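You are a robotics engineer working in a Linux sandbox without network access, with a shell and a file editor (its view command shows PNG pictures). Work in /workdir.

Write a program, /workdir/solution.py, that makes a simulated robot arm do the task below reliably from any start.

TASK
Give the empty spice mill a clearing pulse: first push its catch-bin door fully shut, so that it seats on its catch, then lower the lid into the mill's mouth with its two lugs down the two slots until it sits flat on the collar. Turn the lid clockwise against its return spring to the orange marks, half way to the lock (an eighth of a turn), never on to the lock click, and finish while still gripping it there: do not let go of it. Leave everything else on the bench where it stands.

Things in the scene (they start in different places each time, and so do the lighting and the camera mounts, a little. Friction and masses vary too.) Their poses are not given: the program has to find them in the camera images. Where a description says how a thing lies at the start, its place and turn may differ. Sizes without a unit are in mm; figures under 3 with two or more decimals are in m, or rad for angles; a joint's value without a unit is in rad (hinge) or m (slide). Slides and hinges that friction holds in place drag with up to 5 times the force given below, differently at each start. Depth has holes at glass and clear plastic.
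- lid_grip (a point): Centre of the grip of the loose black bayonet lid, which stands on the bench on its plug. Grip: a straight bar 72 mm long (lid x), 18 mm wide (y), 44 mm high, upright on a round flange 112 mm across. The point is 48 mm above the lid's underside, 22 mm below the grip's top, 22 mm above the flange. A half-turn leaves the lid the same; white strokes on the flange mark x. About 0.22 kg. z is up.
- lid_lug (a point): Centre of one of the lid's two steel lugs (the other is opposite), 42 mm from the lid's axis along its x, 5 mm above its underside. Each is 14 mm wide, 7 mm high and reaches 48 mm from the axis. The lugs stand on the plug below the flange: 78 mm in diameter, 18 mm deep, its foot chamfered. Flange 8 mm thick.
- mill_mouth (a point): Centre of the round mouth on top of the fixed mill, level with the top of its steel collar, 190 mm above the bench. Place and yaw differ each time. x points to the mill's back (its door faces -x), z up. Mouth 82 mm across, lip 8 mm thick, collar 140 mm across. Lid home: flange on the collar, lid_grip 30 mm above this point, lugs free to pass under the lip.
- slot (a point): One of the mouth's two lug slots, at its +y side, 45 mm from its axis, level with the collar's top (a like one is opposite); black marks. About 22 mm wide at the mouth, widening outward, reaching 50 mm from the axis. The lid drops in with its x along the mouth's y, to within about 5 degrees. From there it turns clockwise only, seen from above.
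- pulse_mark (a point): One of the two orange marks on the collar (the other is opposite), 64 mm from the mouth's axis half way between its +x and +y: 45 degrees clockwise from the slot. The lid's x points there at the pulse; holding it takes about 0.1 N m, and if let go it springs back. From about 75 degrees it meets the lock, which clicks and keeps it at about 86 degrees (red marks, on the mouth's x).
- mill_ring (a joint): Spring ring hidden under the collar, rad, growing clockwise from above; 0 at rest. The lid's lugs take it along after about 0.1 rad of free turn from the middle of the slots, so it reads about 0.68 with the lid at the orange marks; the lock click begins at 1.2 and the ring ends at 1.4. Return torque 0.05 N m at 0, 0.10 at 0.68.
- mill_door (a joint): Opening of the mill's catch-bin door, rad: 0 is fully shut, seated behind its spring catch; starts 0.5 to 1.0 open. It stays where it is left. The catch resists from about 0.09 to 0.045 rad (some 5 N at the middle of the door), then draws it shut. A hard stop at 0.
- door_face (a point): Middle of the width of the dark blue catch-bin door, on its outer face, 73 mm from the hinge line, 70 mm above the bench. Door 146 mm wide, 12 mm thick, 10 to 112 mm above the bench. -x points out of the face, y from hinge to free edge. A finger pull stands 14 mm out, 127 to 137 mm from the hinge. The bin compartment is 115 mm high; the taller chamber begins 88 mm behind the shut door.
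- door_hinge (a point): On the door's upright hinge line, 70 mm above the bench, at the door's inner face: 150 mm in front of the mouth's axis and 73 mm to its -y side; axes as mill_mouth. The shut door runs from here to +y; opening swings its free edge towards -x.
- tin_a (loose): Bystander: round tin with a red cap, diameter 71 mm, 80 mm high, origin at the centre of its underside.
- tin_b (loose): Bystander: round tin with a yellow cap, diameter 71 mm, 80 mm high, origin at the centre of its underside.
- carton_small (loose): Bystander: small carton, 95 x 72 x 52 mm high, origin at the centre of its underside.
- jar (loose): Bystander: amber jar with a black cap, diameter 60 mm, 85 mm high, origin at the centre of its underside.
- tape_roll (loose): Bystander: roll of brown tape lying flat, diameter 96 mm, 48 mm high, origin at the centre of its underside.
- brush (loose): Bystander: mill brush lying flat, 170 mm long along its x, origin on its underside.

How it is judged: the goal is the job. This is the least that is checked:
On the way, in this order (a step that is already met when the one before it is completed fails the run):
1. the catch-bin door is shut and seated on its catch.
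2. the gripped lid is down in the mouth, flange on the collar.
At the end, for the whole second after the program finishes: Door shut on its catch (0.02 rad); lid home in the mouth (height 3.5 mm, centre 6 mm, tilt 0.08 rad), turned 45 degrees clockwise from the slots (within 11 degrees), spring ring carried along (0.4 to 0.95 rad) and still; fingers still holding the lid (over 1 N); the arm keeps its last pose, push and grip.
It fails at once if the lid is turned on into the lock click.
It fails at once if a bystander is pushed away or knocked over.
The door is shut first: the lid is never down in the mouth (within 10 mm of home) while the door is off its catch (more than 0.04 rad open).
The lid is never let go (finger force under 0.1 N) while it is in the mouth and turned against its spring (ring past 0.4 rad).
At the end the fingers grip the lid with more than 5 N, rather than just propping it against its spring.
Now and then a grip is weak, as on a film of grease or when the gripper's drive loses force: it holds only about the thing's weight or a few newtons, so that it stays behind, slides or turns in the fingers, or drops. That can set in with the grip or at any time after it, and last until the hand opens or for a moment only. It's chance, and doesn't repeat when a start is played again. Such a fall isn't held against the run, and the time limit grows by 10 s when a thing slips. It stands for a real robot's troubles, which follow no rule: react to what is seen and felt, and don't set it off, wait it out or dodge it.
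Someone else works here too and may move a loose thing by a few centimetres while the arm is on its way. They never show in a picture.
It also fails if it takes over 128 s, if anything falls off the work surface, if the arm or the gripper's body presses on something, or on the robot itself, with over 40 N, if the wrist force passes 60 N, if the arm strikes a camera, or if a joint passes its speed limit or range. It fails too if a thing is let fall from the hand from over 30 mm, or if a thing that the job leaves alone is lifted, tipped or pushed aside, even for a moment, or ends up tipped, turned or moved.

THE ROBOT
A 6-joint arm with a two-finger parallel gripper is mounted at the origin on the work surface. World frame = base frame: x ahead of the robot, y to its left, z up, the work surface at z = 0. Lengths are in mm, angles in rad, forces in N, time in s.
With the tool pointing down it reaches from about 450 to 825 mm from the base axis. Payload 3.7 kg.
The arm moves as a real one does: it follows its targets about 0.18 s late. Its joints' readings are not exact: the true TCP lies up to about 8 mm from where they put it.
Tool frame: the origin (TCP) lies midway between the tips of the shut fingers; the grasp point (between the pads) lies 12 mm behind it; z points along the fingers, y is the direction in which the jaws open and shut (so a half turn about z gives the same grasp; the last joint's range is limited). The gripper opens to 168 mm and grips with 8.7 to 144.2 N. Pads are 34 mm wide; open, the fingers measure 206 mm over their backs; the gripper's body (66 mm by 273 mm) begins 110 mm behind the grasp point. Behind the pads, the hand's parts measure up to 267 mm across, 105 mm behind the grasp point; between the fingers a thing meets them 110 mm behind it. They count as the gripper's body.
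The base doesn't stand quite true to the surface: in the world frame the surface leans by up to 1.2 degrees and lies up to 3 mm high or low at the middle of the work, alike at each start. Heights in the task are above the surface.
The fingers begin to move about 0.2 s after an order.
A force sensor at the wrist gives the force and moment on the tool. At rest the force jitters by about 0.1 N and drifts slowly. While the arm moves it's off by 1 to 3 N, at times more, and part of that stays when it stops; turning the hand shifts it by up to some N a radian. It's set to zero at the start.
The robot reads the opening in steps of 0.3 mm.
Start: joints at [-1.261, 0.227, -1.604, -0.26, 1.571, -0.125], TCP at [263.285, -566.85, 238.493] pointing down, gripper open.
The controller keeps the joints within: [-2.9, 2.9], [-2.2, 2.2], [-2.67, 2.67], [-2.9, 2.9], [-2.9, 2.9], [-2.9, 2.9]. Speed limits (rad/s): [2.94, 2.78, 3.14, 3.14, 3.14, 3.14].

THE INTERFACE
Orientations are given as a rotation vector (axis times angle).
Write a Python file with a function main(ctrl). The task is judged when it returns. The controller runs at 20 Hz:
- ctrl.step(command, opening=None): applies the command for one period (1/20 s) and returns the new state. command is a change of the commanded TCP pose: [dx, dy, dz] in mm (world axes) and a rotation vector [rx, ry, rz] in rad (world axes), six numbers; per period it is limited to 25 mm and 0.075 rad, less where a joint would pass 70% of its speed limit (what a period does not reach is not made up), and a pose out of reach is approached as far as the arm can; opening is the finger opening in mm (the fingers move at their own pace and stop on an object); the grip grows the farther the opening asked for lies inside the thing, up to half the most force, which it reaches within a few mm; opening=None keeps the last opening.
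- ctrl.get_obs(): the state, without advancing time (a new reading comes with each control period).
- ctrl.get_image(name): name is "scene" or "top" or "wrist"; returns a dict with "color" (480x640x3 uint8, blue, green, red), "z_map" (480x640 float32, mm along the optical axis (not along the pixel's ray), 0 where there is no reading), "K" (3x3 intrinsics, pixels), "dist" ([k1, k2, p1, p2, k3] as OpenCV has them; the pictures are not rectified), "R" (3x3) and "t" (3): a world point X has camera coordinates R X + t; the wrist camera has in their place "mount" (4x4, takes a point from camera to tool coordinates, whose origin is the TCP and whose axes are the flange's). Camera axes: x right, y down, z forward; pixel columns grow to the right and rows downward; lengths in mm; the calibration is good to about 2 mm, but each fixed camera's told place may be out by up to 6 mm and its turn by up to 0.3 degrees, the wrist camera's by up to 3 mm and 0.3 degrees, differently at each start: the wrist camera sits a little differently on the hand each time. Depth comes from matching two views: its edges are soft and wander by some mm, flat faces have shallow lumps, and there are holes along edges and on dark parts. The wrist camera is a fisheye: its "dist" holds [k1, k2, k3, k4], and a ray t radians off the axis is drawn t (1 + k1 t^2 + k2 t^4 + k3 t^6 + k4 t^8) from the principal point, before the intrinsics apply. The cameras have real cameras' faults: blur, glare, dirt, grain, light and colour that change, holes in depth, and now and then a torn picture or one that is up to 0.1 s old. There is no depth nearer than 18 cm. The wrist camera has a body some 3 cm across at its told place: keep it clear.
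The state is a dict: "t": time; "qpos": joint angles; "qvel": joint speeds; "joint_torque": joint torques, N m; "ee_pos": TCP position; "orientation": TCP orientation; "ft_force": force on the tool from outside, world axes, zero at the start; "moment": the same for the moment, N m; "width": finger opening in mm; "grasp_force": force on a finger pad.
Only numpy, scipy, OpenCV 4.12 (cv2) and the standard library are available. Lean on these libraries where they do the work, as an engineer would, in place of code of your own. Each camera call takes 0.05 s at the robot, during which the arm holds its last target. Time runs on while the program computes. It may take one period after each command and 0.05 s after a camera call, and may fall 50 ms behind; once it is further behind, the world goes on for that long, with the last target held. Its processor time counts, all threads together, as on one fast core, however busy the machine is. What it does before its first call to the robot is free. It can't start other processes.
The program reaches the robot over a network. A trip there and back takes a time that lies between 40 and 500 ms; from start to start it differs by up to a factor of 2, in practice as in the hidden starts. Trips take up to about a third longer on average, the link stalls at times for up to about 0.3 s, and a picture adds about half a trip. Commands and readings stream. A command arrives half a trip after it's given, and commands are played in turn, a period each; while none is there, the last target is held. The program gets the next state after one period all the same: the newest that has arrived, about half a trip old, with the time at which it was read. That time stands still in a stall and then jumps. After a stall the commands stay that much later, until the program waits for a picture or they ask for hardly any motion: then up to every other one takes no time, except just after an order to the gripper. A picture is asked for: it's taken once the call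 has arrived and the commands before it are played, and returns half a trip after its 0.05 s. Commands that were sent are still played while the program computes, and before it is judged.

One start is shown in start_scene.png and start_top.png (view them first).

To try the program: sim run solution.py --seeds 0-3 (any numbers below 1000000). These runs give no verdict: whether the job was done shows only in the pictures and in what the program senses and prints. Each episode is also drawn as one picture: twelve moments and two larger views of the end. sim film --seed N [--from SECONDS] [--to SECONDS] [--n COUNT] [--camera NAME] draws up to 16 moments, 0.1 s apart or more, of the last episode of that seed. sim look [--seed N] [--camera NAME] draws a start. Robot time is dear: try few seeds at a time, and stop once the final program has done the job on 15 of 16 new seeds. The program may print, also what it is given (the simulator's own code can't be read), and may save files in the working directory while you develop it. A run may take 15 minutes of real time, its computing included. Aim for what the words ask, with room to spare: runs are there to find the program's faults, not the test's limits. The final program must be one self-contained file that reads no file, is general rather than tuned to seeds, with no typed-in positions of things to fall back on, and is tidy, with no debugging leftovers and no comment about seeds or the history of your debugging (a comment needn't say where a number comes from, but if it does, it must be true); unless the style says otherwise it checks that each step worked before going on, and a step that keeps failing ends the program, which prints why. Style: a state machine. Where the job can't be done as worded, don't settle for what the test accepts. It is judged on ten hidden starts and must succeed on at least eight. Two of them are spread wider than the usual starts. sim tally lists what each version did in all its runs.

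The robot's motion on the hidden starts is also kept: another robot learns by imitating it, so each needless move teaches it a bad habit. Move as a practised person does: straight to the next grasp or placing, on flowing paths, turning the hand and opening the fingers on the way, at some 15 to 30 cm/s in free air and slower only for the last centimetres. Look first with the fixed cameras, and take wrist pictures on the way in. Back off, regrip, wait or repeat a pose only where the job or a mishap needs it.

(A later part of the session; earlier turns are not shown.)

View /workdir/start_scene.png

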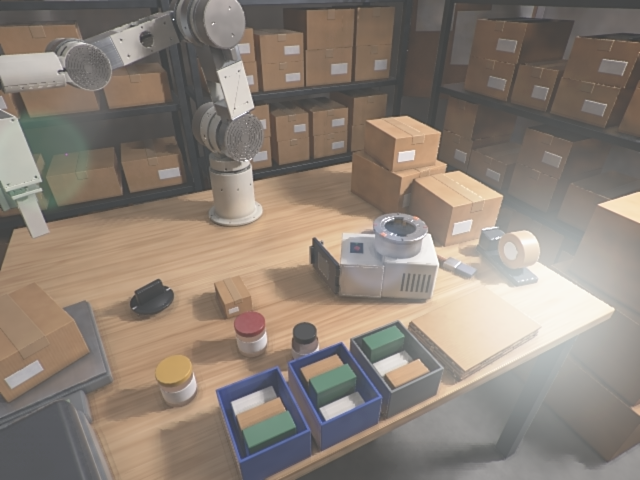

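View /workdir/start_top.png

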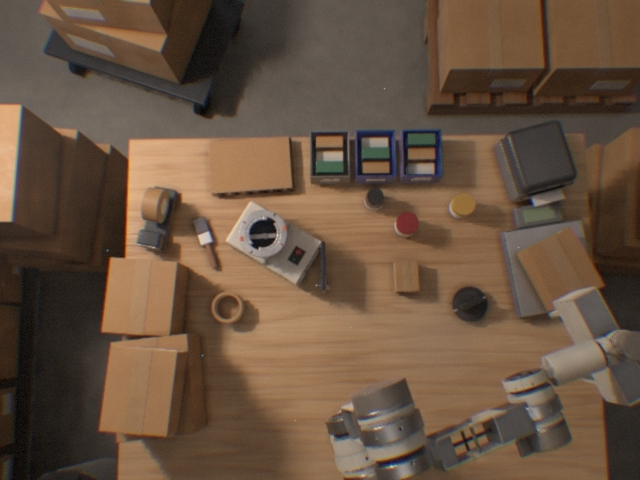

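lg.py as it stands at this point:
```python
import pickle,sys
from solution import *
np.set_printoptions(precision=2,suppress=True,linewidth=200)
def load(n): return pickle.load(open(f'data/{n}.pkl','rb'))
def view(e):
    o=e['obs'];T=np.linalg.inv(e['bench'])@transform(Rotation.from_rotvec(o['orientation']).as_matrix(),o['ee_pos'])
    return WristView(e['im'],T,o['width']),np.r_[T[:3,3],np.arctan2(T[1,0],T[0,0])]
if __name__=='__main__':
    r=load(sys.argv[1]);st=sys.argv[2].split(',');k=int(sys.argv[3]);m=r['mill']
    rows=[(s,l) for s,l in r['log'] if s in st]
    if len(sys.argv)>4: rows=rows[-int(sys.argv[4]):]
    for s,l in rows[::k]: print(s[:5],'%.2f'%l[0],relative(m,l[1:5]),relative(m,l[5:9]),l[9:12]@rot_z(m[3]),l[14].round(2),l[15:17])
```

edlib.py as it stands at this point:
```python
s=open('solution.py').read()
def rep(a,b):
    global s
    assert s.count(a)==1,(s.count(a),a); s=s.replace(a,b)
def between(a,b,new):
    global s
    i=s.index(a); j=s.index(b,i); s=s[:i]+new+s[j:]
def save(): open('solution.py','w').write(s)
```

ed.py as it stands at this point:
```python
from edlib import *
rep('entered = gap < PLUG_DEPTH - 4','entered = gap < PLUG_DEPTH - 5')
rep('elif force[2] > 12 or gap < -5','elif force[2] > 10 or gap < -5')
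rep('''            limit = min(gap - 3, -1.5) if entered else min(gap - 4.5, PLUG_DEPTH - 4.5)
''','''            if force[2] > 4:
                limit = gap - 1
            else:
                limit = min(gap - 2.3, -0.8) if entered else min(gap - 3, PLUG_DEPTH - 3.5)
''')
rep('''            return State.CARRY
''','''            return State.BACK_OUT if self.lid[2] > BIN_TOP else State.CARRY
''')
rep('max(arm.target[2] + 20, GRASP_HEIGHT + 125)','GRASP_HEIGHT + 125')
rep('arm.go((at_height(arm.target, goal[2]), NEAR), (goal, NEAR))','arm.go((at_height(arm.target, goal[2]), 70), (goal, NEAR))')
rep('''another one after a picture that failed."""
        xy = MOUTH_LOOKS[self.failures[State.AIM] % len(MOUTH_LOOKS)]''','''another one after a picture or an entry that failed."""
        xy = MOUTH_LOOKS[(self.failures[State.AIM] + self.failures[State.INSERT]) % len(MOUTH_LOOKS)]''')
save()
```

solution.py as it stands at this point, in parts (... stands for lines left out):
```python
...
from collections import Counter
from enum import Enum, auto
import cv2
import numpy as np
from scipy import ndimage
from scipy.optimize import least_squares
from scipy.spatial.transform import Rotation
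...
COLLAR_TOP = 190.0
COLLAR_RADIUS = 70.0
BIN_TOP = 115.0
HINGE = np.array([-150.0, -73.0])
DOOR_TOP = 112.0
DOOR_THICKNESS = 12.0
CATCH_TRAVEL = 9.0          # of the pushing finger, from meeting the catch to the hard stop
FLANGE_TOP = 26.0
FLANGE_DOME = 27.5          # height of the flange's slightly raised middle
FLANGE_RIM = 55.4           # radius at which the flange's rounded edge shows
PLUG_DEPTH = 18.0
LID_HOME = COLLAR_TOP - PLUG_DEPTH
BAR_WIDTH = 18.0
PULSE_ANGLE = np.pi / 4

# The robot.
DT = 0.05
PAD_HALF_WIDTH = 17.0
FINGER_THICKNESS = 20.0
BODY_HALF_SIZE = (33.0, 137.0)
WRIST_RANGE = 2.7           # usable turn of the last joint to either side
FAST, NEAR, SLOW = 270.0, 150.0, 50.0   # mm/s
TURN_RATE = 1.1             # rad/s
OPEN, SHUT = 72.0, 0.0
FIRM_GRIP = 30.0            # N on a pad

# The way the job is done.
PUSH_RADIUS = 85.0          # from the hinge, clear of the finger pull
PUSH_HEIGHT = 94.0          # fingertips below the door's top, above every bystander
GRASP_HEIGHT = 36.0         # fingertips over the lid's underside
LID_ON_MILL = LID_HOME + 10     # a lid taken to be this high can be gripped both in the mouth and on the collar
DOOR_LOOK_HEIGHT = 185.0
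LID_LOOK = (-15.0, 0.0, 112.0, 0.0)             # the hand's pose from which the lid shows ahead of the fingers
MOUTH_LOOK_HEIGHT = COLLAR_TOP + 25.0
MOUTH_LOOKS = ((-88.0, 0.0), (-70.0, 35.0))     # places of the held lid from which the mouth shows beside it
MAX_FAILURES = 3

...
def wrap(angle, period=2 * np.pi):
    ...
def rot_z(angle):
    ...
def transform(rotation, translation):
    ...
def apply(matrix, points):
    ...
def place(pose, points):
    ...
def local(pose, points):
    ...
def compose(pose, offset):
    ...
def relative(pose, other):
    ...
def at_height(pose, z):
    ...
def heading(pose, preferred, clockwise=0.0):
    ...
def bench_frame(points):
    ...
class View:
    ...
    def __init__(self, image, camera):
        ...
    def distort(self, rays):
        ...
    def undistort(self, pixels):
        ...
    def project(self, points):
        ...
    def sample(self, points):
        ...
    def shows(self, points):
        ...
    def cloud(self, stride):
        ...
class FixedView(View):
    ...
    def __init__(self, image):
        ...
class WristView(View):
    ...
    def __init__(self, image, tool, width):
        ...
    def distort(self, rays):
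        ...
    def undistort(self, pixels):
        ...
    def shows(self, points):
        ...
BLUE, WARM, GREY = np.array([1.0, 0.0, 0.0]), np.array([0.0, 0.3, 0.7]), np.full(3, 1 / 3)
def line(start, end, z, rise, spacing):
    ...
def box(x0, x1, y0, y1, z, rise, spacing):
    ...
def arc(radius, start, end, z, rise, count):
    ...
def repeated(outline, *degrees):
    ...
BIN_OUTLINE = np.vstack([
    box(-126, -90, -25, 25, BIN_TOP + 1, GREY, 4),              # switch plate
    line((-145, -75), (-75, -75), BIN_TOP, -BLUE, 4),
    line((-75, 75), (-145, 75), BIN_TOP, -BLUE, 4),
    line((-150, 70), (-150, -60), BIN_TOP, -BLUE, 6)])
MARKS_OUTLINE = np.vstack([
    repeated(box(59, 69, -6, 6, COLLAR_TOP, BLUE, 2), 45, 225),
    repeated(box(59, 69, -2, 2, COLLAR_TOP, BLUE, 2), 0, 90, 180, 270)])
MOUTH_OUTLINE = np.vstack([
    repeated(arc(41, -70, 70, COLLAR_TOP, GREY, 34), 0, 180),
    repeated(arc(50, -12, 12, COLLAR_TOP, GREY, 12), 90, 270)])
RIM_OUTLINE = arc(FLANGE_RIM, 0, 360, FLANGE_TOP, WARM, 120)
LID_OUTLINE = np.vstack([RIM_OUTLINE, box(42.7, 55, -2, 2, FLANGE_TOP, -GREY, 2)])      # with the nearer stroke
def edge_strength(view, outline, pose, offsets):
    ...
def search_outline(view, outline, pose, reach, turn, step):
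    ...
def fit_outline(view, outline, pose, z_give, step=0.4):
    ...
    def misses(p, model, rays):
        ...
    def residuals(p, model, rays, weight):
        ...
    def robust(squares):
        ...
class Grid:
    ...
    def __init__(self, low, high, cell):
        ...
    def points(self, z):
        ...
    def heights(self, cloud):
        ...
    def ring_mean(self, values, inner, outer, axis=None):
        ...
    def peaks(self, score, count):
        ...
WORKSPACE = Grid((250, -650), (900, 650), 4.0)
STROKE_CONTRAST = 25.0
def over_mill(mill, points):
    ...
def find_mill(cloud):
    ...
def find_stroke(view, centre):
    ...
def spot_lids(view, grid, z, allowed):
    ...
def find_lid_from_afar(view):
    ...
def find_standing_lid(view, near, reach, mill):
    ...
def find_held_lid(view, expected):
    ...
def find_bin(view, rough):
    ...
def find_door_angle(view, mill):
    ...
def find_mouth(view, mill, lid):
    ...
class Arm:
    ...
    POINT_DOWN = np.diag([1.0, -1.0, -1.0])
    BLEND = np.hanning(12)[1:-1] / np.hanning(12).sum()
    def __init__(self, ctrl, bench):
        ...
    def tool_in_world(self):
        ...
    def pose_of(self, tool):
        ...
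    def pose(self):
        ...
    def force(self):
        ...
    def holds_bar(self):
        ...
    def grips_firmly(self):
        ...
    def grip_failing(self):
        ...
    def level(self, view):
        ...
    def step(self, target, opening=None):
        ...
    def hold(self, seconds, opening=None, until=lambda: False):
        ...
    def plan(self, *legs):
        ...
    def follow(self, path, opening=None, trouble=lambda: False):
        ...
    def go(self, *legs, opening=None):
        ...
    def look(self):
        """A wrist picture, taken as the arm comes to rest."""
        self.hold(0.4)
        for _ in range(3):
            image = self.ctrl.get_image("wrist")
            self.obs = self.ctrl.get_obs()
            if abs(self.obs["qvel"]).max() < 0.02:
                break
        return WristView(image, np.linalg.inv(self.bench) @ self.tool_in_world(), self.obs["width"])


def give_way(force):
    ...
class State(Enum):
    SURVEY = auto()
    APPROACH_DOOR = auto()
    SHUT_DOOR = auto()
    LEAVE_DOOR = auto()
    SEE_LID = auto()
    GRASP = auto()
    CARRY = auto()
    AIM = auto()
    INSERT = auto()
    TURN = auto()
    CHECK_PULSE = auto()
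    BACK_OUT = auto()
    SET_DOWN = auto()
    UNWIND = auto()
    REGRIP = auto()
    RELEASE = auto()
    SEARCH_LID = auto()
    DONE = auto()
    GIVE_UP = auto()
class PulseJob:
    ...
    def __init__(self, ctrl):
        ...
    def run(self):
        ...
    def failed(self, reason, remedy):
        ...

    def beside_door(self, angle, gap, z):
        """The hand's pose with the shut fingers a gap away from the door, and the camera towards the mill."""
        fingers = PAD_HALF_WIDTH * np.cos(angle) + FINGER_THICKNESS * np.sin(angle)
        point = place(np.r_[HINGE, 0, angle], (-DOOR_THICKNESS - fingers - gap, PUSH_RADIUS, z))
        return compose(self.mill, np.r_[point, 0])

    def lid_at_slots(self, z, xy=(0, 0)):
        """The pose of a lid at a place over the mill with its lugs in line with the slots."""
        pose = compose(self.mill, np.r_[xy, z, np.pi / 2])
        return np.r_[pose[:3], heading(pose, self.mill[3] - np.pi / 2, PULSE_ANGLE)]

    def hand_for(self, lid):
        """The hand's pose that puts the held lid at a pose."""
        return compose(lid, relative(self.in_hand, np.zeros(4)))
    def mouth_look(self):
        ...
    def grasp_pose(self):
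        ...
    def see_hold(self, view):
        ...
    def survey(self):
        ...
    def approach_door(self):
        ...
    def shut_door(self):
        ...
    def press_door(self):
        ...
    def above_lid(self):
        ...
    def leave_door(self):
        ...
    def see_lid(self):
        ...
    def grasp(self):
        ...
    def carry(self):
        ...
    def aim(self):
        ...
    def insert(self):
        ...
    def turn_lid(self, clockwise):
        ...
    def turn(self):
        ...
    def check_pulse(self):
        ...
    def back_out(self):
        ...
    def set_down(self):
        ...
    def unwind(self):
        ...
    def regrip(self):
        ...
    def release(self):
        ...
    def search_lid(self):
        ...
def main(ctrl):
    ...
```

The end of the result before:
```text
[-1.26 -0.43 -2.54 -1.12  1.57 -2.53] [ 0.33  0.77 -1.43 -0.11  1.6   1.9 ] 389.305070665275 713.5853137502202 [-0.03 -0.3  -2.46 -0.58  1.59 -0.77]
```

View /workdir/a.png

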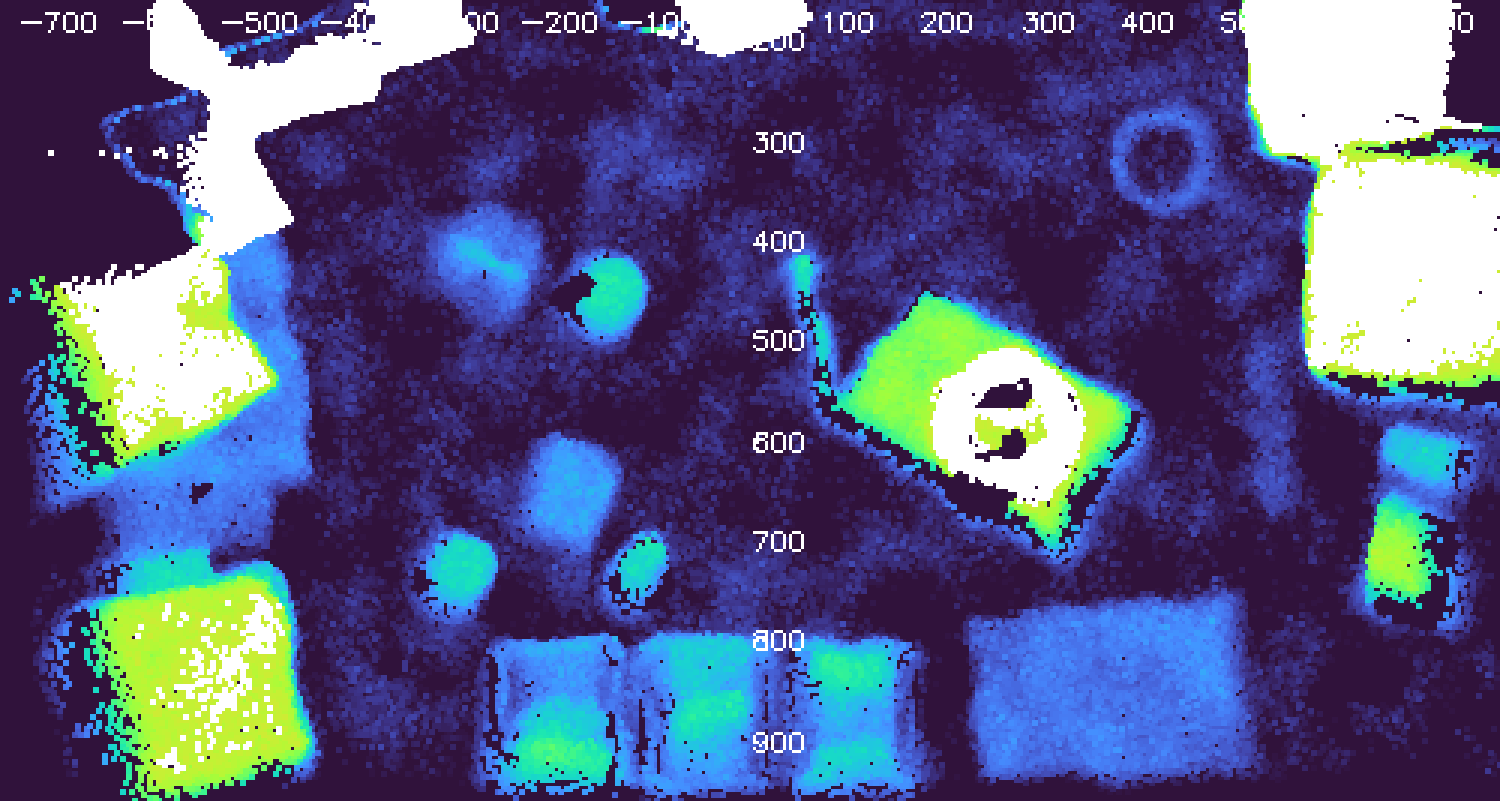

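```bash
cd /workdir; python3 - <<'E'
from lg import *
import glob
X=[];H=[];M=[]
for f in glob.glob('data/r*.pkl'):
    r=load(f[5:-4]);M.append(r['mill'])
    X+=[np.r_[np.hypot(*x[5:7]),x[7],x[19]] for s,x in r['log'][::5]]
    c=FixedView(r['ims'][1]['im']).cloud(1);c=c[(abs(c[:,0]-530)<30)&(abs(c[:,1]+550)<30)&(c[:,2]>100)&(c[:,2]<190)];H.append(np.median(c[:,2]) if len(c) else np.nan)
    k=np.argmin([x[19] for s,x in r['log']]);s,x=r['log'][k]
    if x[19]<-2.45:print(f,s,np.hypot(*x[5:7]).round(),x[7].round(),x[17:23],r['mill'])
X=np.array(X);A=lambda r,z:np.c_[r**2+z**2,r,z,np.ones_like(r)]
c=np.linalg.lstsq(A(X[:,0],X[:,1]),np.cos(X[:,2]))[0];print('res',np.std(A(X[:,0],X[:,1])@c-np.cos(X[:,2])))
for z in(36,94,112,140,185):
    r=np.arange(200,500.);q=A(r,0*r+z)@c;print(z,r[np.argmax(q>np.cos(2.67))])
print('parcel',np.nanmedian(H),np.nanmax(H));M=np.array(M);print(M.min(0),M.max(0))
E
```

```text
data/r547_253.pkl SHUT_DOOR 422.0 93.0 [-0.06 -0.1  -2.49 -0.8   1.59 -0.95] [547.18 253.11  -2.56   0.89]
data/r552_250.pkl SHUT_DOOR 407.0 99.0 [-0.05 -0.15 -2.54 -0.8   1.59 -0.81] [552.78 250.38  -2.15   0.76]
data/r562_234.pkl SHUT_DOOR 425.0 94.0 [-0.05 -0.08 -2.5  -0.84  1.59 -0.85] [562.16 235.    -1.45   0.79]
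data/r607_232.pkl CARRY 447.0 38.0 [-0.46  0.2  -2.47 -1.08  1.59 -1.25] [607.06 232.03  -3.58   1.14]
data/r557_214.pkl SHUT_DOOR 435.0 95.0 [-0.11 -0.05 -2.46 -0.83  1.59 -1.05] [557.07 214.92  -1.19   0.94]
data/r577_285.pkl SHUT_DOOR 436.0 99.0 [ 0.02 -0.06 -2.45 -0.81  1.59 -0.75] [577.6  285.65  -1.17   0.77]
res 0.010979297603612003
36 388.0
94 366.0
112 354.0
140 328.0
185 200.0
parcel 146.31720660612268 147.40465421102078
[545.26 212.69  -4.01   0.76] [612.29 290.24  -0.35   1.24]
```

```bash
cd /workdir; cat > ed.py <<'E'
from edlib import *
between('''        """The hand's pose with the shut fingers''','    def lid_at_slots','''        """The hand's pose with the shut fingers a gap away from the door, and the camera towards the mill.

        Where the door reaches too close to the robot's base, the fingers keep nearer to the hinge.
        """
        door = compose(self.mill, np.r_[HINGE, 0, angle])
        out = DOOR_THICKNESS + gap + PAD_HALF_WIDTH * np.cos(angle) + FINGER_THICKNESS * np.sin(angle)
        for radius in np.arange(PUSH_RADIUS, 44, -2):
            point = place(door, (-out, radius, z))
            if np.hypot(*point[:2]) > INNER_REACH:
                break
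        return np.r_[point, self.mill[3]]

''')
rep('''WRIST_RANGE = 2.7''','''INNER_REACH = 390.0         # nearer to the base's axis, the elbow comes close to its limit
WRIST_RANGE = 2.7''')
rep('GRASP_HEIGHT = 36.0','GRASP_HEIGHT = 39.0')
rep('LID_ON_MILL = LID_HOME + 10     #','LID_ON_MILL = LID_HOME + 8  #')
rep('''                break
        return WristView(''','''                if np.linalg.norm((self.pose - self.target)[:3]) > 6:   # a pose on the way was out of reach
                    self.sent, self.target = self.tool_in_world(), self.pose
                break
        return WristView(''')
save()
E
python3 ed.py
mk(){ (cat solution.py devtail.py; echo "KIND,WHEN,STEP='$2','$3',$4"; cat faults.py) > f_$1.py; sim run f_$1.py --seeds $5 > f_$1.txt; }
mk aim3 aim X 3 38 & mk dropin open INSERT 14 39 & mk weakturn weak TURN 8 40 & wait
for f in aim3 dropin weakturn; do echo "=== $f"; grep -v -e drawn -e '^1 run' f_$f.txt; done; sed -n '/^# -* the arm/,$p' solution.py
```

```text
=== aim3
seed 38: ran (30.72 s, 0.32 s of it while the program computed)
  peaks (forces smoothed over 0.04 s; joint_speed as a share of its limit): {'wrist_N': 20.72, 'joint_speed': 0.33}; upsets: ['lid was moved 34 mm at 2.5 s']
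  printed:
    INSERT: the lid did not go down onto the collar; going to BACK_OUT.
    DONE | SURVEY 0.9, APPROACH_DOOR 4.5, SHUT_DOOR 8.5, LEAVE_DOOR 10.2, SEE_LID 11.1, GRASP 13.0, CARRY 15.6, AIM 17.7, INSERT 19.1, BACK_OUT 20.5, AIM 22.6, INSERT 25.8, TURN 27.6, CHECK_PULSE 28.5
    mill [578.13 230.33  -1.11   1.06] door 0.96 lid [ 445.23 -209.76    1.91    0.18] in_hand [ -0.82  -1.02 -39.99   0.  ] support [0.94, 0.83, 0.96, 0.94, 0.92, 0.89, 0.85]
    end force [2.27 2.33 3.03] moment [ 0.54 -0.48  0.05] grip 72.07244038581848
    data/r578_230.pkl
=== dropin
seed 39: ran (38.52 s, 0.5 s of it while the program computed)
  peaks (forces smoothed over 0.04 s; joint_speed as a share of its limit): {'wrist_N': 12.9, 'joint_speed': 0.45}
  printed:
    INSERT: the lid slipped out of the fingers; going to SEARCH_LID.
    DONE | SURVEY 1.3, APPROACH_DOOR 5.1, SHUT_DOOR 9.4, LEAVE_DOOR 11.2, SEE_LID 12.1, GRASP 14.1, CARRY 17.0, AIM 19.4, INSERT 20.8, SEARCH_LID 23.3, SEE_LID 24.3, GRASP 26.3, BACK_OUT 27.8, AIM 30.1, INSERT 33.4, TURN 35.2, CHECK_PULSE 36.3
    mill [579.87 251.67  -0.86   0.9 ] door 0.79 lid [580.16 252.68 179.16  -0.66] in_hand [  0.05  -1.52 -47.06   0.  ] support [0.71, 1.0, 0.96, 0.83, 0.84, 0.34, 0.78, 0.86]
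    end force [ 2.71  0.88 -2.24] moment [ 0.19 -0.82  0.1 ] grip 64.91257667541504
    data/r579_251.pkl
=== weakturn
seed 40: ran (33.99 s, 0.32 s of it while the program computed)
  peaks (forces smoothed over 0.04 s; joint_speed as a share of its limit): {'wrist_N': 14.66, 'joint_speed': 0.39}
  printed:
    CHECK_PULSE: the grip went weak; going to UNWIND.
    DONE | SURVEY 1.0, APPROACH_DOOR 4.6, SHUT_DOOR 8.8, LEAVE_DOOR 11.4, SEE_LID 12.2, GRASP 14.1, CARRY 17.3, AIM 19.5, INSERT 22.2, TURN 24.0, CHECK_PULSE 25.2, UNWIND 27.0, REGRIP 28.6, INSERT 29.2, TURN 31.0, CHECK_PULSE 31.8
    mill [597.02 268.11  -1.29   0.78] door 0.84 lid [ 396.31 -339.48    2.64    0.64] in_hand [ -0.22   2.29 -40.78  -0.  ] support [0.97, 1.0, 0.98, 0.44, 0.79, 0.91]
    end force [ 4.57 -1.31  2.79] moment [-0.47 -1.57  0.08] grip 72.10458040237427
    data/r597_268.pkl
# ---------------------------------------------------------------- the arm

class Arm:
    """Moves the hand, pointing straight at the bench, between poses."""

    POINT_DOWN = np.diag([1.0, -1.0, -1.0])
    BLEND = np.hanning(12)[1:-1] / np.hanning(12).sum()

    def __init__(self, ctrl, bench):
        self.ctrl, self.bench = ctrl, bench
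        self.obs = ctrl.get_obs()
        self.sent = self.tool_in_world()
        self.target = self.pose_of(self.sent)
        self.last_firm = -np.inf

    def tool_in_world(self):
        return transform(Rotation.from_rotvec(self.obs["orientation"]).as_matrix(), self.obs["ee_pos"])

    def pose_of(self, tool):
        tool = np.linalg.inv(self.bench) @ tool
        return np.r_[tool[:3, 3], np.arctan2(tool[1, 0], tool[0, 0])]

    @property
    def pose(self):
        return self.pose_of(self.tool_in_world())

    @property
    def force(self):
        return self.obs["ft_force"] @ self.bench[:3, :3]

    @property
    def holds_bar(self):
        return abs(self.obs["width"] - BAR_WIDTH) < 4

    @property
    def grips_firmly(self):
        return self.holds_bar and self.obs["grasp_force"] > FIRM_GRIP

    @property
    def grip_failing(self):
        """The bar is gone, or the force on it has been low for more than a flicker."""
        return not self.holds_bar or self.obs["t"] - self.last_firm > 0.35

    def level(self, view):
        """Adopt the bench as a wrist picture shows it, which takes the joints' errors into account."""
        change = bench_frame(view.cloud(4))
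        self.bench = self.bench @ change
        self.target = np.r_[self.pose_of(self.sent)[:3], self.target[3]]
        view.camera = np.linalg.inv(change) @ view.camera

    def step(self, target, opening=None):
        tool = self.bench @ transform(rot_z(target[3]) @ self.POINT_DOWN, target[:3])
        turn = Rotation.from_matrix(tool[:3, :3] @ self.sent[:3, :3].T).as_rotvec()
        turn[:2] = np.clip(turn[:2], -0.003, 0.003)     # a change of level is spread over several periods
        self.obs = self.ctrl.step(np.r_[tool[:3, 3] - self.sent[:3, 3], turn], opening)
        self.sent = transform(Rotation.from_rotvec(turn).as_matrix() @ self.sent[:3, :3], tool[:3, 3])
        self.target = np.array(target, float)
        if self.grips_firmly:
            self.last_firm = self.obs["t"]

    def hold(self, seconds, opening=None, until=lambda: False):
        for _ in range(round(seconds / DT)):
            self.step(self.target, opening)
            if until():
                return True
        return False

    def plan(self, *legs):
        """One target per period through (pose, speed) legs, with the corners rounded."""
        poses = np.array([self.target] + [pose for pose, _ in legs])
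        moves = np.diff(poses, axis=0)
        durations = np.maximum(np.linalg.norm(moves[:, :3], axis=1) / [speed for _, speed in legs],
                               abs(moves[:, 3]) / TURN_RATE)
        times = np.r_[0, np.cumsum(durations + 1e-6)]
        pad = (len(self.BLEND) - 1) * DT
        ticks = np.arange(DT - pad, times[-1] + pad + DT, DT)
        return np.stack([np.convolve(np.interp(ticks, times, column), self.BLEND, "valid") for column in poses.T], 1)

    def follow(self, path, opening=None, trouble=lambda: False):
        """Run along a path.  On trouble, brake along it and return False."""
        for k, target in enumerate(path):
            self.step(target, opening)
            if trouble():
                for index in k + np.cumsum([0.8, 0.6, 0.4, 0.2]):
                    self.step([np.interp(index, np.arange(len(path)), column) for column in path.T])
                return False
        return True

    def go(self, *legs, opening=None):
        self.follow(self.plan(*legs), opening)

    def look(self):
        """A wrist picture, taken as the arm comes to rest."""
        self.hold(0.4)
        for _ in range(3):
            image = self.ctrl.get_image("wrist")
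            self.obs = self.ctrl.get_obs()
            if abs(self.obs["qvel"]).max() < 0.02:
                if np.linalg.norm((self.pose - self.target)[:3]) > 6:   # a pose on the way was out of reach
                    self.sent, self.target = self.tool_in_world(), self.pose
                break
        return WristView(image, np.linalg.inv(self.bench) @ self.tool_in_world(), self.obs["width"])


def give_way(force):
    """One period's shift of the target that eases the part of a contact force beyond the sensor's drift."""
    return np.r_[np.clip(0.004 * (force - np.clip(force, -3, 3)), -0.12, 0.12), 0]


# ---------------------------------------------------------------- the job

class State(Enum):
    SURVEY = auto()
    APPROACH_DOOR = auto()
    SHUT_DOOR = auto()
    LEAVE_DOOR = auto()
    SEE_LID = auto()
    GRASP = auto()
    CARRY = auto()
    AIM = auto()
    INSERT = auto()
    TURN = auto()
    CHECK_PULSE = auto()
    BACK_OUT = auto()
    SET_DOWN = auto()
    UNWIND = auto()
    REGRIP = auto()
    RELEASE = auto()
    SEARCH_LID = auto()
    DONE = auto()
    GIVE_UP = auto()


class PulseJob:
    """The state machine: the method named after each state does its step and returns the next state."""

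    def __init__(self, ctrl):
        self.ctrl = ctrl
        self.arm = None
        self.mill = None
        self.door_angle = None
        self.lid = None             # where the lid last stood
        self.in_hand = None         # the lid's pose relative to the hand
        self.sight_error = 0.0      # how much farther along the hand's x things are than the wrist camera says
        self.hanging = None         # the force reading with the lid hanging free
        self.free_moment = None     # the same for the moment about the upright
        self.regripped = False
        self.state = State.SURVEY
        self.failures = Counter()

    def run(self):
        while self.state not in (State.DONE, State.GIVE_UP):
            self.state = getattr(self, self.state.name.lower())()
        if self.state is State.DONE:
            print("Done: the door is shut and the lid is held at the orange marks.")

    def failed(self, reason, remedy):
        """Count a failure of the present step; go to the remedy unless it keeps failing."""
        self.failures[self.state] += 1
        if self.failures[self.state] > MAX_FAILURES:
            print(f"Giving up in {self.state.name}: {reason}.")
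            return State.GIVE_UP
        print(f"{self.state.name}: {reason}; going to {remedy.name}.")
        return remedy

    # Poses.

    def beside_door(self, angle, gap, z):
        """The hand's pose with the shut fingers a gap away from the door, and the camera towards the mill.

        Where the door reaches too close to the robot's base, the fingers keep nearer to the hinge.
        """
        door = compose(self.mill, np.r_[HINGE, 0, angle])
        out = DOOR_THICKNESS + gap + PAD_HALF_WIDTH * np.cos(angle) + FINGER_THICKNESS * np.sin(angle)
        for radius in np.arange(PUSH_RADIUS, 44, -2):
            point = place(door, (-out, radius, z))
            if np.hypot(*point[:2]) > INNER_REACH:
                break
        return np.r_[point, self.mill[3]]

    def lid_at_slots(self, z, xy=(0, 0)):
        """The pose of a lid at a place over the mill with its lugs in line with the slots."""
        pose = compose(self.mill, np.r_[xy, z, np.pi / 2])
        return np.r_[pose[:3], heading(pose, self.mill[3] - np.pi / 2, PULSE_ANGLE)]

    def hand_for(self, lid):
        """The hand's pose that puts the held lid at a pose."""
        return compose(lid, relative(self.in_hand, np.zeros(4)))

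    def mouth_look(self):
        """The hand's pose for the picture of the mouth; another one after a picture or an entry that failed."""
        xy = MOUTH_LOOKS[(self.failures[State.AIM] + self.failures[State.INSERT]) % len(MOUTH_LOOKS)]
        return self.hand_for(self.lid_at_slots(MOUTH_LOOK_HEIGHT, xy))

    def grasp_pose(self):
        """The hand's pose on the standing lid.  Near the mill it is askew, to keep the gripper's body off the collar."""
        yaw = heading(self.lid, self.arm.target[3])
        for askew in (0.0, 0.35, -0.35, 0.7, -0.7):
            hand = np.r_[self.lid[:2], self.lid[2] + GRASP_HEIGHT, yaw + askew]
            outside = np.maximum(abs(local(hand, self.mill[:3])[:2]) - BODY_HALF_SIZE, 0)
            if self.lid[2] > BIN_TOP or np.hypot(*outside) > COLLAR_RADIUS + 8:
                return hand
        return None

    def see_hold(self, view):
        """Update the lid's pose in the hand from a wrist picture.  Returns its pose in the bench frame, or None."""
        lid = find_held_lid(view, compose(self.arm.pose, self.in_hand))
        if lid is not None:
            self.in_hand = relative(self.arm.pose, lid)
        return lid

    # The steps of the job.

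    def survey(self):
        top, scene = (FixedView(self.ctrl.get_image(name)) for name in ("top", "scene"))
        mills = [mill for mill in (find_mill(top.cloud(1)), find_mill(scene.cloud(1))) if mill is not None]
        if not mills:
            return self.failed("the mill is not to be seen", State.SURVEY)
        self.lid = find_lid_from_afar(top)
        if self.lid is None:
            self.lid = find_lid_from_afar(scene)
        if self.lid is None:
            return self.failed("the lid is not to be seen", State.SURVEY)
        difference = relative(mills[0], mills[-1])
        agree = np.hypot(*difference[:2]) < 45 and abs(difference[3]) < 0.3
        self.mill = compose(mills[0], difference / 2) if agree else mills[0]
        self.arm = Arm(self.ctrl, scene.bench)
        return State.APPROACH_DOOR

    def approach_door(self):
        """Go to above the front of the mill, shutting the fingers, and see where the door is."""
        arm = self.arm
        arm.go((self.beside_door(0.9, 15, DOOR_LOOK_HEIGHT + 25 * self.failures[self.state]), FAST), opening=SHUT)
        view = arm.look()
        arm.level(view)
        mill = find_bin(view, self.mill)
        if mill is None:
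            return self.failed("the catch bin does not show where it should", State.APPROACH_DOOR)
        self.mill, self.door_angle = mill, find_door_angle(view, mill)
        if self.door_angle is None:
            return self.failed("the door does not show", State.APPROACH_DOOR)
        return State.SHUT_DOOR

    def shut_door(self):
        """Come down in front of the door, swing it to and press it home."""
        arm = self.arm
        near_catch = 0.16
        start = max(self.door_angle, near_catch)
        swing = [(self.beside_door(angle, 0, PUSH_HEIGHT), 35 + 160 * min(angle, 0.6))
                 for angle in np.linspace(start, near_catch, 8)]
        path = arm.plan((self.beside_door(start, 20, DOOR_TOP + 25), NEAR),
                        (self.beside_door(start, 20, PUSH_HEIGHT), NEAR), *swing)
        unloaded = arm.force
        if arm.follow(path, trouble=lambda: np.linalg.norm(arm.force - unloaded) > 20) and self.press_door():
            return State.LEAVE_DOOR
        back = compose(arm.target, (-15, 0, 0, 0))
        arm.go((back, SLOW), (at_height(back, DOOR_LOOK_HEIGHT), NEAR))
        return self.failed("the door did not seat on its catch", State.APPROACH_DOOR)

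    def press_door(self):
        """Push on until the force has risen at the catch, fallen as it clicks, and risen again at the stop.

        Every reading comes late, so the target passes the expected stop only a hair ahead of the hand.
        """
        arm = self.arm
        seen_stop = HINGE[0] - DOOR_THICKNESS - PAD_HALF_WIDTH
        free_to = seen_stop - 5
        inwards = rot_z(self.mill[3])[:, 0]
        sliding, peak, dip = [-arm.force @ inwards], 0.0, np.inf
        for _ in range(round(8 / DT)):
            reached, sent = (local(self.mill, pose[:3])[0] for pose in (arm.pose, arm.target))
            if reached < seen_stop - CATCH_TRAVEL - 5:
                sliding.append(-arm.force @ inwards)
            push = -arm.force @ inwards - np.median(sliding[-8:])
            if push > max(peak, 2.5):
                if not peak:
                    free_to = min(reached + CATCH_TRAVEL, seen_stop + 4)
                peak = push
            if peak and push < peak / 2:
                dip = min(dip, push)
            at_stop = abs(reached - seen_stop) < 7
            if at_stop and push > min(dip + 2.5, 20):
                self.sight_error = reached - seen_stop
                arm.step(compose(arm.target, (reached - sent - 0.3, 0, 0, 0)))
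                return True
            if push > 20:
                break
            limit = max(free_to, reached + (0.9 if np.isfinite(dip) else 2.5))
            arm.step(compose(arm.target, (np.clip((limit - sent) / 2, 0, 0.8), 0, 0, 0)))
        return False

    def above_lid(self):
        """The hand's pose for the picture of the lid, turned so that little turning is left for the way to the mouth."""
        between = (self.arm.target[3] + self.lid_at_slots(0)[3]) / 2
        return compose(np.r_[self.lid[:3], heading(self.lid, between)], LID_LOOK)

    def leave_door(self):
        """Back off the door and go to just above the lid, opening the fingers once they are over the door's top."""
        arm = self.arm
        path = arm.plan((compose(arm.target, (-12, 0, 4, 0)), NEAR),
                        (at_height(compose(arm.target, (-22, 0, 0, 0)), DOOR_TOP + 38), 200), (self.above_lid(), FAST))
        clear = np.argmax(path[:, 2] > DOOR_TOP + 5)
        arm.follow(path[:clear])
        arm.follow(path[clear:], OPEN)
        return State.SEE_LID

    def see_lid(self):
        """Find the lid at the last moment, since someone may have moved it."""
        lid = find_standing_lid(self.arm.look(), self.lid, 80, self.mill)
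        if lid is None:
            return self.failed("the lid is not where it was", State.SEARCH_LID)
        self.lid = lid
        return State.GRASP

    def grasp(self):
        arm = self.arm
        grip = self.grasp_pose()
        if grip is None:
            return self.failed("the lid stands too close to the mill for the hand", State.SEE_LID)
        self.lid[3] = grip[3]
        self.in_hand = np.array([0, 0, -GRASP_HEIGHT, 0])
        path = arm.plan((at_height(grip, min(arm.target[2], grip[2] + 45)), NEAR), (grip, 100))
        unloaded = arm.force
        if not arm.follow(path[:-4], trouble=lambda: np.linalg.norm(arm.force - unloaded) > 15):
            return self.failed("the fingers met something on the way down", State.SEARCH_LID)
        arm.follow(path[-4:], SHUT)
        if arm.hold(1.6, until=lambda: arm.grips_firmly):
            return State.BACK_OUT if self.lid[2] > BIN_TOP else State.CARRY
        if arm.holds_bar:
            return self.failed("the grip is weak", State.RELEASE)
        return self.failed("the fingers missed the lid's bar", State.SEARCH_LID)

    def carry(self):
        """Lift the lid clear of its neighbours and bring it in front of the mouth."""
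        arm = self.arm
        goal = self.mouth_look()
        lifted = at_height(arm.target, GRASP_HEIGHT + 125)
        way = np.hypot(*(goal - lifted)[:2])
        crest = at_height(lifted + (goal - lifted) * max(0, 1 - 110 / max(way, 1)), goal[2])
        if arm.follow(arm.plan((lifted, 220), (crest, FAST), (goal, 220)), trouble=lambda: arm.grip_failing):
            return State.AIM
        if not arm.holds_bar:
            return self.failed("the lid slipped out of the fingers", State.SEARCH_LID)
        mouth_nearer = np.hypot(*(goal - arm.target)[:2]) < min(way / 2, 110)
        return self.failed("the grip went weak", State.BACK_OUT if mouth_nearer else State.SET_DOWN)

    def aim(self):
        """See the held lid and the mouth in one picture, so that the camera's and the joints' errors cancel."""
        arm = self.arm
        view = arm.look()
        if not arm.holds_bar:
            return self.failed("the lid slipped out of the fingers", State.SEARCH_LID)
        lid = self.see_hold(view)
        if lid is None:
            return self.failed("the lid does not show in the fingers", State.BACK_OUT)
        mill = find_mouth(view, self.mill, lid)
        if mill is None:
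            return self.failed("the collar's marks do not show", State.BACK_OUT)
        self.mill, self.hanging, self.free_moment = mill, arm.force, arm.obs["moment"][2]
        over, entry = (self.hand_for(self.lid_at_slots(COLLAR_TOP + gap)) for gap in (18, 2))
        if over[2] > arm.target[2]:
            arm.go((at_height(arm.target, over[2]), NEAR), (over, NEAR), (entry, SLOW))
        else:
            arm.go((over, NEAR), (entry, SLOW))
        return State.INSERT

    def insert(self):
        """Lower the lid until its flange bears on the collar.

        Where it may touch, at the lip and at the seat, the target stays close ahead of the late readings.
        """
        arm = self.arm
        home = self.hand_for(self.lid_at_slots(LID_HOME))[2]
        for _ in range(round(10 / DT)):
            force, gap = arm.force - self.hanging, arm.pose[2] - home
            entered = gap < PLUG_DEPTH - 5
            if not arm.holds_bar:
                return self.failed("the lid slipped out of the fingers", State.SEARCH_LID)
            if gap > PLUG_DEPTH + 3:
                self.hanging = 0.7 * self.hanging + 0.3 * arm.force
            elif gap < 2.5 and force[2] > 4:
                arm.step(at_height(arm.target, arm.pose[2] - 0.4))
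                return State.TURN
            elif force[2] > 10 or gap < -5:
                break
            if force[2] > 4:
                limit = gap - 1
            else:
                limit = min(gap - 2.3, -0.8) if entered else min(gap - 3, PLUG_DEPTH - 3.5)
            descent = np.clip((arm.target[2] - home - limit) / 4, 0, 0.9 if entered else 0.45)
            arm.step(arm.target + give_way(force * (1, 1, 0)) - (0, 0, descent, 0))
        arm.step(arm.pose)
        return self.failed("the lid did not go down onto the collar", State.REGRIP if entered else State.BACK_OUT)

    def turn_lid(self, clockwise):
        """Turn the lid about its axis to an angle from the slots, bearing lightly on the collar.  False if it jams."""
        arm = self.arm
        axis = np.array([self.in_hand[0] + self.sight_error, 0, 0, 0])      # the jaws centre it along y
        goal = np.r_[arm.target[:3], self.hand_for(self.lid_at_slots(LID_HOME))[3] - clockwise]
        for yaw in np.pad(arm.plan((goal, FAST))[:, 3], (0, 12), mode="edge"):
            force = arm.force - self.hanging - (0, 0, 7)
            if clockwise and (np.linalg.norm(force) > 35 or abs(arm.obs["moment"][2]) > 1.2):
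                return False
            centre = np.r_[compose(arm.target, axis)[:3], yaw]
            arm.step(compose(centre, -axis) + give_way(force))
        return True

    def turn(self):
        if self.arm.grip_failing:
            return self.failed("the grip went weak", State.REGRIP)
        if not self.turn_lid(PULSE_ANGLE):
            return self.failed("the lid jams", State.UNWIND)
        return State.CHECK_PULSE

    def check_pulse(self):
        """The lid's stroke must point at the orange marks, with the spring pushing back and the grip firm."""
        arm = self.arm
        home = self.lid_at_slots(LID_HOME)
        yaw, contrast = find_stroke(arm.look(), home[:3])
        if not arm.hold(0.35, until=lambda: arm.grips_firmly):
            return self.failed("the grip went weak", State.UNWIND)
        if contrast < STROKE_CONTRAST:
            return self.failed("the lid's stroke does not show", State.CHECK_PULSE)
        if abs(wrap(yaw - home[3] + PULSE_ANGLE, np.pi)) > 0.12:
            return self.failed("the lid does not point at the orange marks", State.UNWIND)
        if arm.obs["moment"][2] - self.free_moment < 0.03:
            return self.failed("the spring does not push back", State.UNWIND)
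        return State.DONE

    # The remedies.

    def back_out(self):
        """Take the lid to where the mouth shows again, or to the bench for a new grip if it keeps missing."""
        arm = self.arm
        if self.failures[State.INSERT] == 2 and self.lid[2] < BIN_TOP:
            return State.SET_DOWN
        goal = self.mouth_look()
        arm.go((at_height(arm.target, goal[2]), 70), (goal, NEAR))
        return State.AIM

    def set_down(self):
        """Put the lid back where it stood, seeing on the way how far it has slid in the fingers."""
        arm = self.arm
        above = self.hand_for(self.lid + (0, 0, 40, 0))
        travel = max(arm.target[2], above[2])
        if np.hypot(*(arm.target - self.mill)[:2]) < 140:
            travel = max(travel, self.mouth_look()[2])
        path = arm.plan((at_height(arm.target, travel), NEAR), (at_height(above, travel), FAST), (above, 200))
        if not arm.follow(path, trouble=lambda: not arm.holds_bar) or self.see_hold(arm.look()) is None:
            if arm.holds_bar:
                return self.failed("the lid does not show in the fingers", State.SET_DOWN)
            return self.failed("the lid slipped out of the fingers", State.SEARCH_LID)
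        arm.go((self.hand_for(self.lid + (0, 0, 2, 0)), 80))
        return State.RELEASE

    def unwind(self):
        """Ease the lid back to the slots, where it may be let go."""
        self.turn_lid(0.0)
        if not self.arm.hold(1.0, until=lambda: abs(wrap(self.arm.pose[3] - self.arm.target[3])) < 0.1):
            return self.failed("the lid does not turn back", State.UNWIND)
        return State.REGRIP

    def regrip(self):
        """Let the lid settle in the mouth and grip it anew; if that was tried before, take it out for a fresh look."""
        arm = self.arm
        arm.hold(0.4, BAR_WIDTH + 12)
        arm.go((at_height(arm.target, min(arm.target[2], self.mill[2] + LID_ON_MILL + GRASP_HEIGHT)), SLOW))
        arm.hold(1.0, until=lambda: not arm.holds_bar)
        if not arm.hold(1.6, SHUT, until=lambda: arm.grips_firmly):
            return self.failed("the new grip does not hold", State.REGRIP if arm.holds_bar else State.SEARCH_LID)
        self.in_hand[2] = self.mill[2] + LID_HOME - arm.target[2]
        tried_before, self.regripped = self.regripped, True
        return State.BACK_OUT if tried_before else State.INSERT

    def release(self):
        """Open the fingers about the lid where it stands, so as to grip it anew."""
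        self.arm.hold(0.3, OPEN)
        return State.SEE_LID

    def search_lid(self):
        """Find a lost lid, with the wrist camera or else the fixed ones, and go to above it."""
        arm = self.arm
        near_mill = np.hypot(*(arm.target - self.mill)[:2]) < 150
        height = 290 if near_mill or self.failures[self.state] else 170
        legs = [(at_height(arm.target, max(arm.target[2], height)), 200)]
        if self.failures[self.state]:
            legs.append((np.r_[self.lid[:2], height, arm.target[3]], FAST))
        arm.go(*legs, opening=OPEN)
        lid = find_standing_lid(arm.look(), arm.target, 260, self.mill)
        for name in ("top", "scene"):
            if lid is None:
                lid = find_lid_from_afar(FixedView(self.ctrl.get_image(name)))
        if lid is None:
            return self.failed("no upright lid is to be seen", State.SEARCH_LID)
        self.lid = lid
        above = self.above_lid()
        travel = max(arm.target[2], above[2])
        arm.go((at_height(arm.target, travel), FAST), (at_height(above, travel), FAST), (above, 200))
        return State.SEE_LID


def main(ctrl):
    PulseJob(ctrl).run()
```

```bash
cd /workdir; python3 - <<'E'
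from lg import *
import glob,os
for f in sorted(glob.glob('data/r*.pkl'),key=os.path.getmtime)[-24:]:
    r=load(f[5:-4]);lg=r['log']
    if lg[-1][0]!='DONE':continue
    a=[e for e in r['ims'] if e['state']=='AIM'][-1]['obs'];c=r['ims'][-1]['obs']
    ax=lambda o:-o['moment']@Rotation.from_rotvec(o['orientation']).as_matrix()[:,2]
    T=np.array([x[14] for s,x in lg if s=='TURN'][-36:])
    g=[round(x[16]) for s,x in lg if s in('DONE','CHECK_PULSE')]
    print(f[5:-4],'world %.3f tool %.3f'%(c['moment'][2]-a['moment'][2],ax(c)-ax(a)),'turn late %.3f'%(np.median(T[-14:-2])-a['moment'][2]),g if min(g)<70 else '')
E
```

```text
r584_246 world 0.246 tool 0.224 turn late 0.182 
r577_285 world 0.218 tool 0.189 turn late 0.194 
r603_272 world 0.036 tool 0.056 turn late 0.130 
r600_257 world 0.107 tool 0.126 turn late 0.143 
r570_226 world 0.119 tool 0.142 turn late 0.122 
r592_261 world 0.072 tool 0.090 turn late 0.131 
r564_247 world 0.086 tool 0.103 turn late 0.095 [51, 51, 51, 51, 51, 51, 51, 51, 51, 51, 51, 51, 51, 51, 51, 51, 51, 51, 51, 51, 51]
r571_244 world 0.101 tool 0.123 turn late 0.160 
r557_214 world 0.112 tool 0.134 turn late 0.141 
r593_234 world 0.115 tool 0.135 turn late 0.151 
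r607_281 world 0.145 tool 0.164 turn late 0.149 
r561_247 world 0.066 tool 0.087 turn late 0.153 
r547_253 world 0.122 tool 0.146 turn late 0.161 
r545_281 world 0.213 tool 0.219 turn late 0.206 
r609_212 world 0.076 tool 0.091 turn late 0.138 
r557_256 world 0.118 tool 0.142 turn late 0.121 
r579_253 world 0.098 tool 0.120 turn late 0.139 
r567_247 world 0.122 tool 0.144 turn late 0.134 
r595_264 world 0.126 tool 0.147 turn late 0.145 
r558_242 world 0.109 tool 0.135 turn late 0.167 
r578_230 world 0.070 tool 0.087 turn late 0.197 
r597_268 world 0.082 tool 0.106 turn late 0.122 
r579_251 world 0.091 tool 0.110 turn late 0.114 [65, 65, 65, 65, 65, 65, 65, 65, 65, 65, 65, 65, 65, 65, 65, 65, 65, 65, 65, 65, 65]
```

```bash
cd /workdir; cat > ed.py <<'E'
from edlib import *
rep('''            if reached < seen_stop - CATCH_TRAVEL - 5:
                sliding.append(-arm.force @ inwards)
            push = -arm.force @ inwards - np.median(sliding[-8:])
            if push > max(peak, 2.5):
''','''            push = -arm.force @ inwards - np.median(sliding[-8:])
            if reached < seen_stop - CATCH_TRAVEL - 6:
                sliding.append(-arm.force @ inwards)
            elif push > max(peak, 2.5):
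''')
rep('''    @property
    def holds_bar''','''    @property
    def twist(self):
        """The moment on the hand about its own axis, anticlockwise seen from above."""
        return -self.obs["moment"] @ self.tool_in_world()[:3, 2]

    @property
    def holds_bar''')
rep('self.free_moment = None     # the same for the moment about the upright','self.free_twist = None      # the same for the twist')
rep('self.free_moment = mill, arm.force, arm.obs["moment"][2]','self.free_twist = mill, arm.force, arm.twist')
rep('abs(arm.obs["moment"][2]) > 1.2','abs(arm.twist) > 1.2')
rep('arm.obs["moment"][2] - self.free_moment < 0.03','arm.twist - self.free_twist < 0.025')
rep('FIRM_GRIP = 30.0','FIRM_GRIP = 25.0')
rep('arm.hold(0.4, BAR_WIDTH + 12)','arm.hold(0.4, OPEN)')
rep('''        if over[2] > arm.target[2]:
            arm.go((at_height(arm.target, over[2]), NEAR), (over, NEAR), (entry, SLOW))
        else:
            arm.go((over, NEAR), (entry, SLOW))
''','''        clear = at_height(arm.target, max(arm.target[2], over[2]))      # higher only if the lid has slid down
        arm.go((clear, NEAR), (over, NEAR), (entry, SLOW))
''')
save()
E
python3 ed.py; sim run solution.py --seeds 100-107 | grep -v drawn; sim run solution.py --seeds 108-115 | grep -v drawn; ls -t pics | head -16
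```

```text
seed 100: ran (28.4 s, 0.28 s of it while the program computed)
  peaks (forces smoothed over 0.04 s; joint_speed as a share of its limit): {'wrist_N': 17.22, 'joint_speed': 0.35}
  printed:
    Done: the door is shut and the lid is held at the orange marks.
seed 101: ran (25.24 s, 0.47 s of it while the program computed)
  peaks (forces smoothed over 0.04 s; joint_speed as a share of its limit): {'wrist_N': 9.7, 'joint_speed': 0.48}
  printed:
    Done: the door is shut and the lid is held at the orange marks.
seed 102: ran (25.37 s, 0.28 s of it while the program computed)
  peaks (forces smoothed over 0.04 s; joint_speed as a share of its limit): {'wrist_N': 14.0, 'joint_speed': 0.45}; upsets: ['lid was moved 26 mm at 10.1 s']
  printed:
    Done: the door is shut and the lid is held at the orange marks.
seed 103: ran (25.93 s, 0.28 s of it while the program computed)
  peaks (forces smoothed over 0.04 s; joint_speed as a share of its limit): {'wrist_N': 12.19, 'joint_speed': 0.33}; upsets: ['lid was moved 18 mm at 3.0 s']
  printed:
    Done: the door is shut and the lid is held at the orange marks.
seed 104: ran (25.08 s, 0.14 s of it while the program computed)
  peaks (forces smoothed over 0.04 s; joint_speed as a share of its limit): {'wrist_N': 11.32, 'joint_speed': 0.34}
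  printed:
    Done: the door is shut and the lid is held at the orange marks.
seed 105: ran (25.12 s, 0.43 s of it while the program computed)
  peaks (forces smoothed over 0.04 s; joint_speed as a share of its limit): {'wrist_N': 11.81, 'joint_speed': 0.5}; upsets: ['lid was moved 29 mm at 10.1 s']
  printed:
    Done: the door is shut and the lid is held at the orange marks.
seed 106: ran (26.58 s, 0.24 s of it while the program computed)
  peaks (forces smoothed over 0.04 s; joint_speed as a share of its limit): {'wrist_N': 12.06, 'joint_speed': 0.45}
  printed:
    Done: the door is shut and the lid is held at the orange marks.
seed 107: ran (26.12 s, 0.25 s of it while the program computed)
  peaks (forces smoothed over 0.04 s; joint_speed as a share of its limit): {'wrist_N': 10.43, 'joint_speed': 0.41}
  printed:
    Done: the door is shut and the lid is held at the orange marks.
8 run
seed 108: ran (27.49 s, 0.41 s of it while the program computed)
  peaks (forces smoothed over 0.04 s; joint_speed as a share of its limit): {'wrist_N': 12.72, 'joint_speed': 0.37}; upsets: ['lid was moved 27 mm at 2.4 s']
  printed:
    Done: the door is shut and the lid is held at the orange marks.
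seed 109: ran (26.44 s, 0.63 s of it while the program computed)
  peaks (forces smoothed over 0.04 s; joint_speed as a share of its limit): {'wrist_N': 9.29, 'joint_speed': 0.34}
  printed:
    Done: the door is shut and the lid is held at the orange marks.
seed 110: ran (25.51 s, 0.2 s of it while the program computed)
  peaks (forces smoothed over 0.04 s; joint_speed as a share of its limit): {'wrist_N': 9.41, 'joint_speed': 0.34}
  printed:
    Done: the door is shut and the lid is held at the orange marks.
seed 111: ran (24.9 s, 0.71 s of it while the program computed)
  peaks (forces smoothed over 0.04 s; joint_speed as a share of its limit): {'wrist_N': 10.39, 'joint_speed': 0.36}
  printed:
    Done: the door is shut and the lid is held at the orange marks.
seed 112: ran (25.74 s, 0.56 s of it while the program computed)
  peaks (forces smoothed over 0.04 s; joint_speed as a share of its limit): {'wrist_N': 15.68, 'joint_speed': 0.34}
  printed:
    Done: the door is shut and the lid is held at the orange marks.
seed 113: ran (25.59 s, 0.48 s of it while the program computed)
  peaks (forces smoothed over 0.04 s; joint_speed as a share of its limit): {'wrist_N': 14.64, 'joint_speed': 0.44}
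  printed:
    Done: the door is shut and the lid is held at the orange marks.
seed 114: ran (28.94 s, 0.55 s of it while the program computed)
  peaks (forces smoothed over 0.04 s; joint_speed as a share of its limit): {'wrist_N': 15.44, 'joint_speed': 0.4}
  printed:
    Done: the door is shut and the lid is held at the orange marks.
seed 115: ran (26.2 s, 0.48 s of it while the program computed)
  peaks (forces smoothed over 0.04 s; joint_speed as a share of its limit): {'wrist_N': 14.19, 'joint_speed': 0.45}
  printed:
    Done: the door is shut and the lid is held at the orange marks.
8 run
film_73_115.png
film_73_114.png
film_73_113.png
film_73_112.png
film_73_111.png
film_73_110.png
film_73_109.png
film_73_108.png
film_65_107.png
film_65_106.png
film_65_105.png
film_65_104.png
film_65_103.png
film_65_102.png
film_65_101.png
film_65_100.png
```

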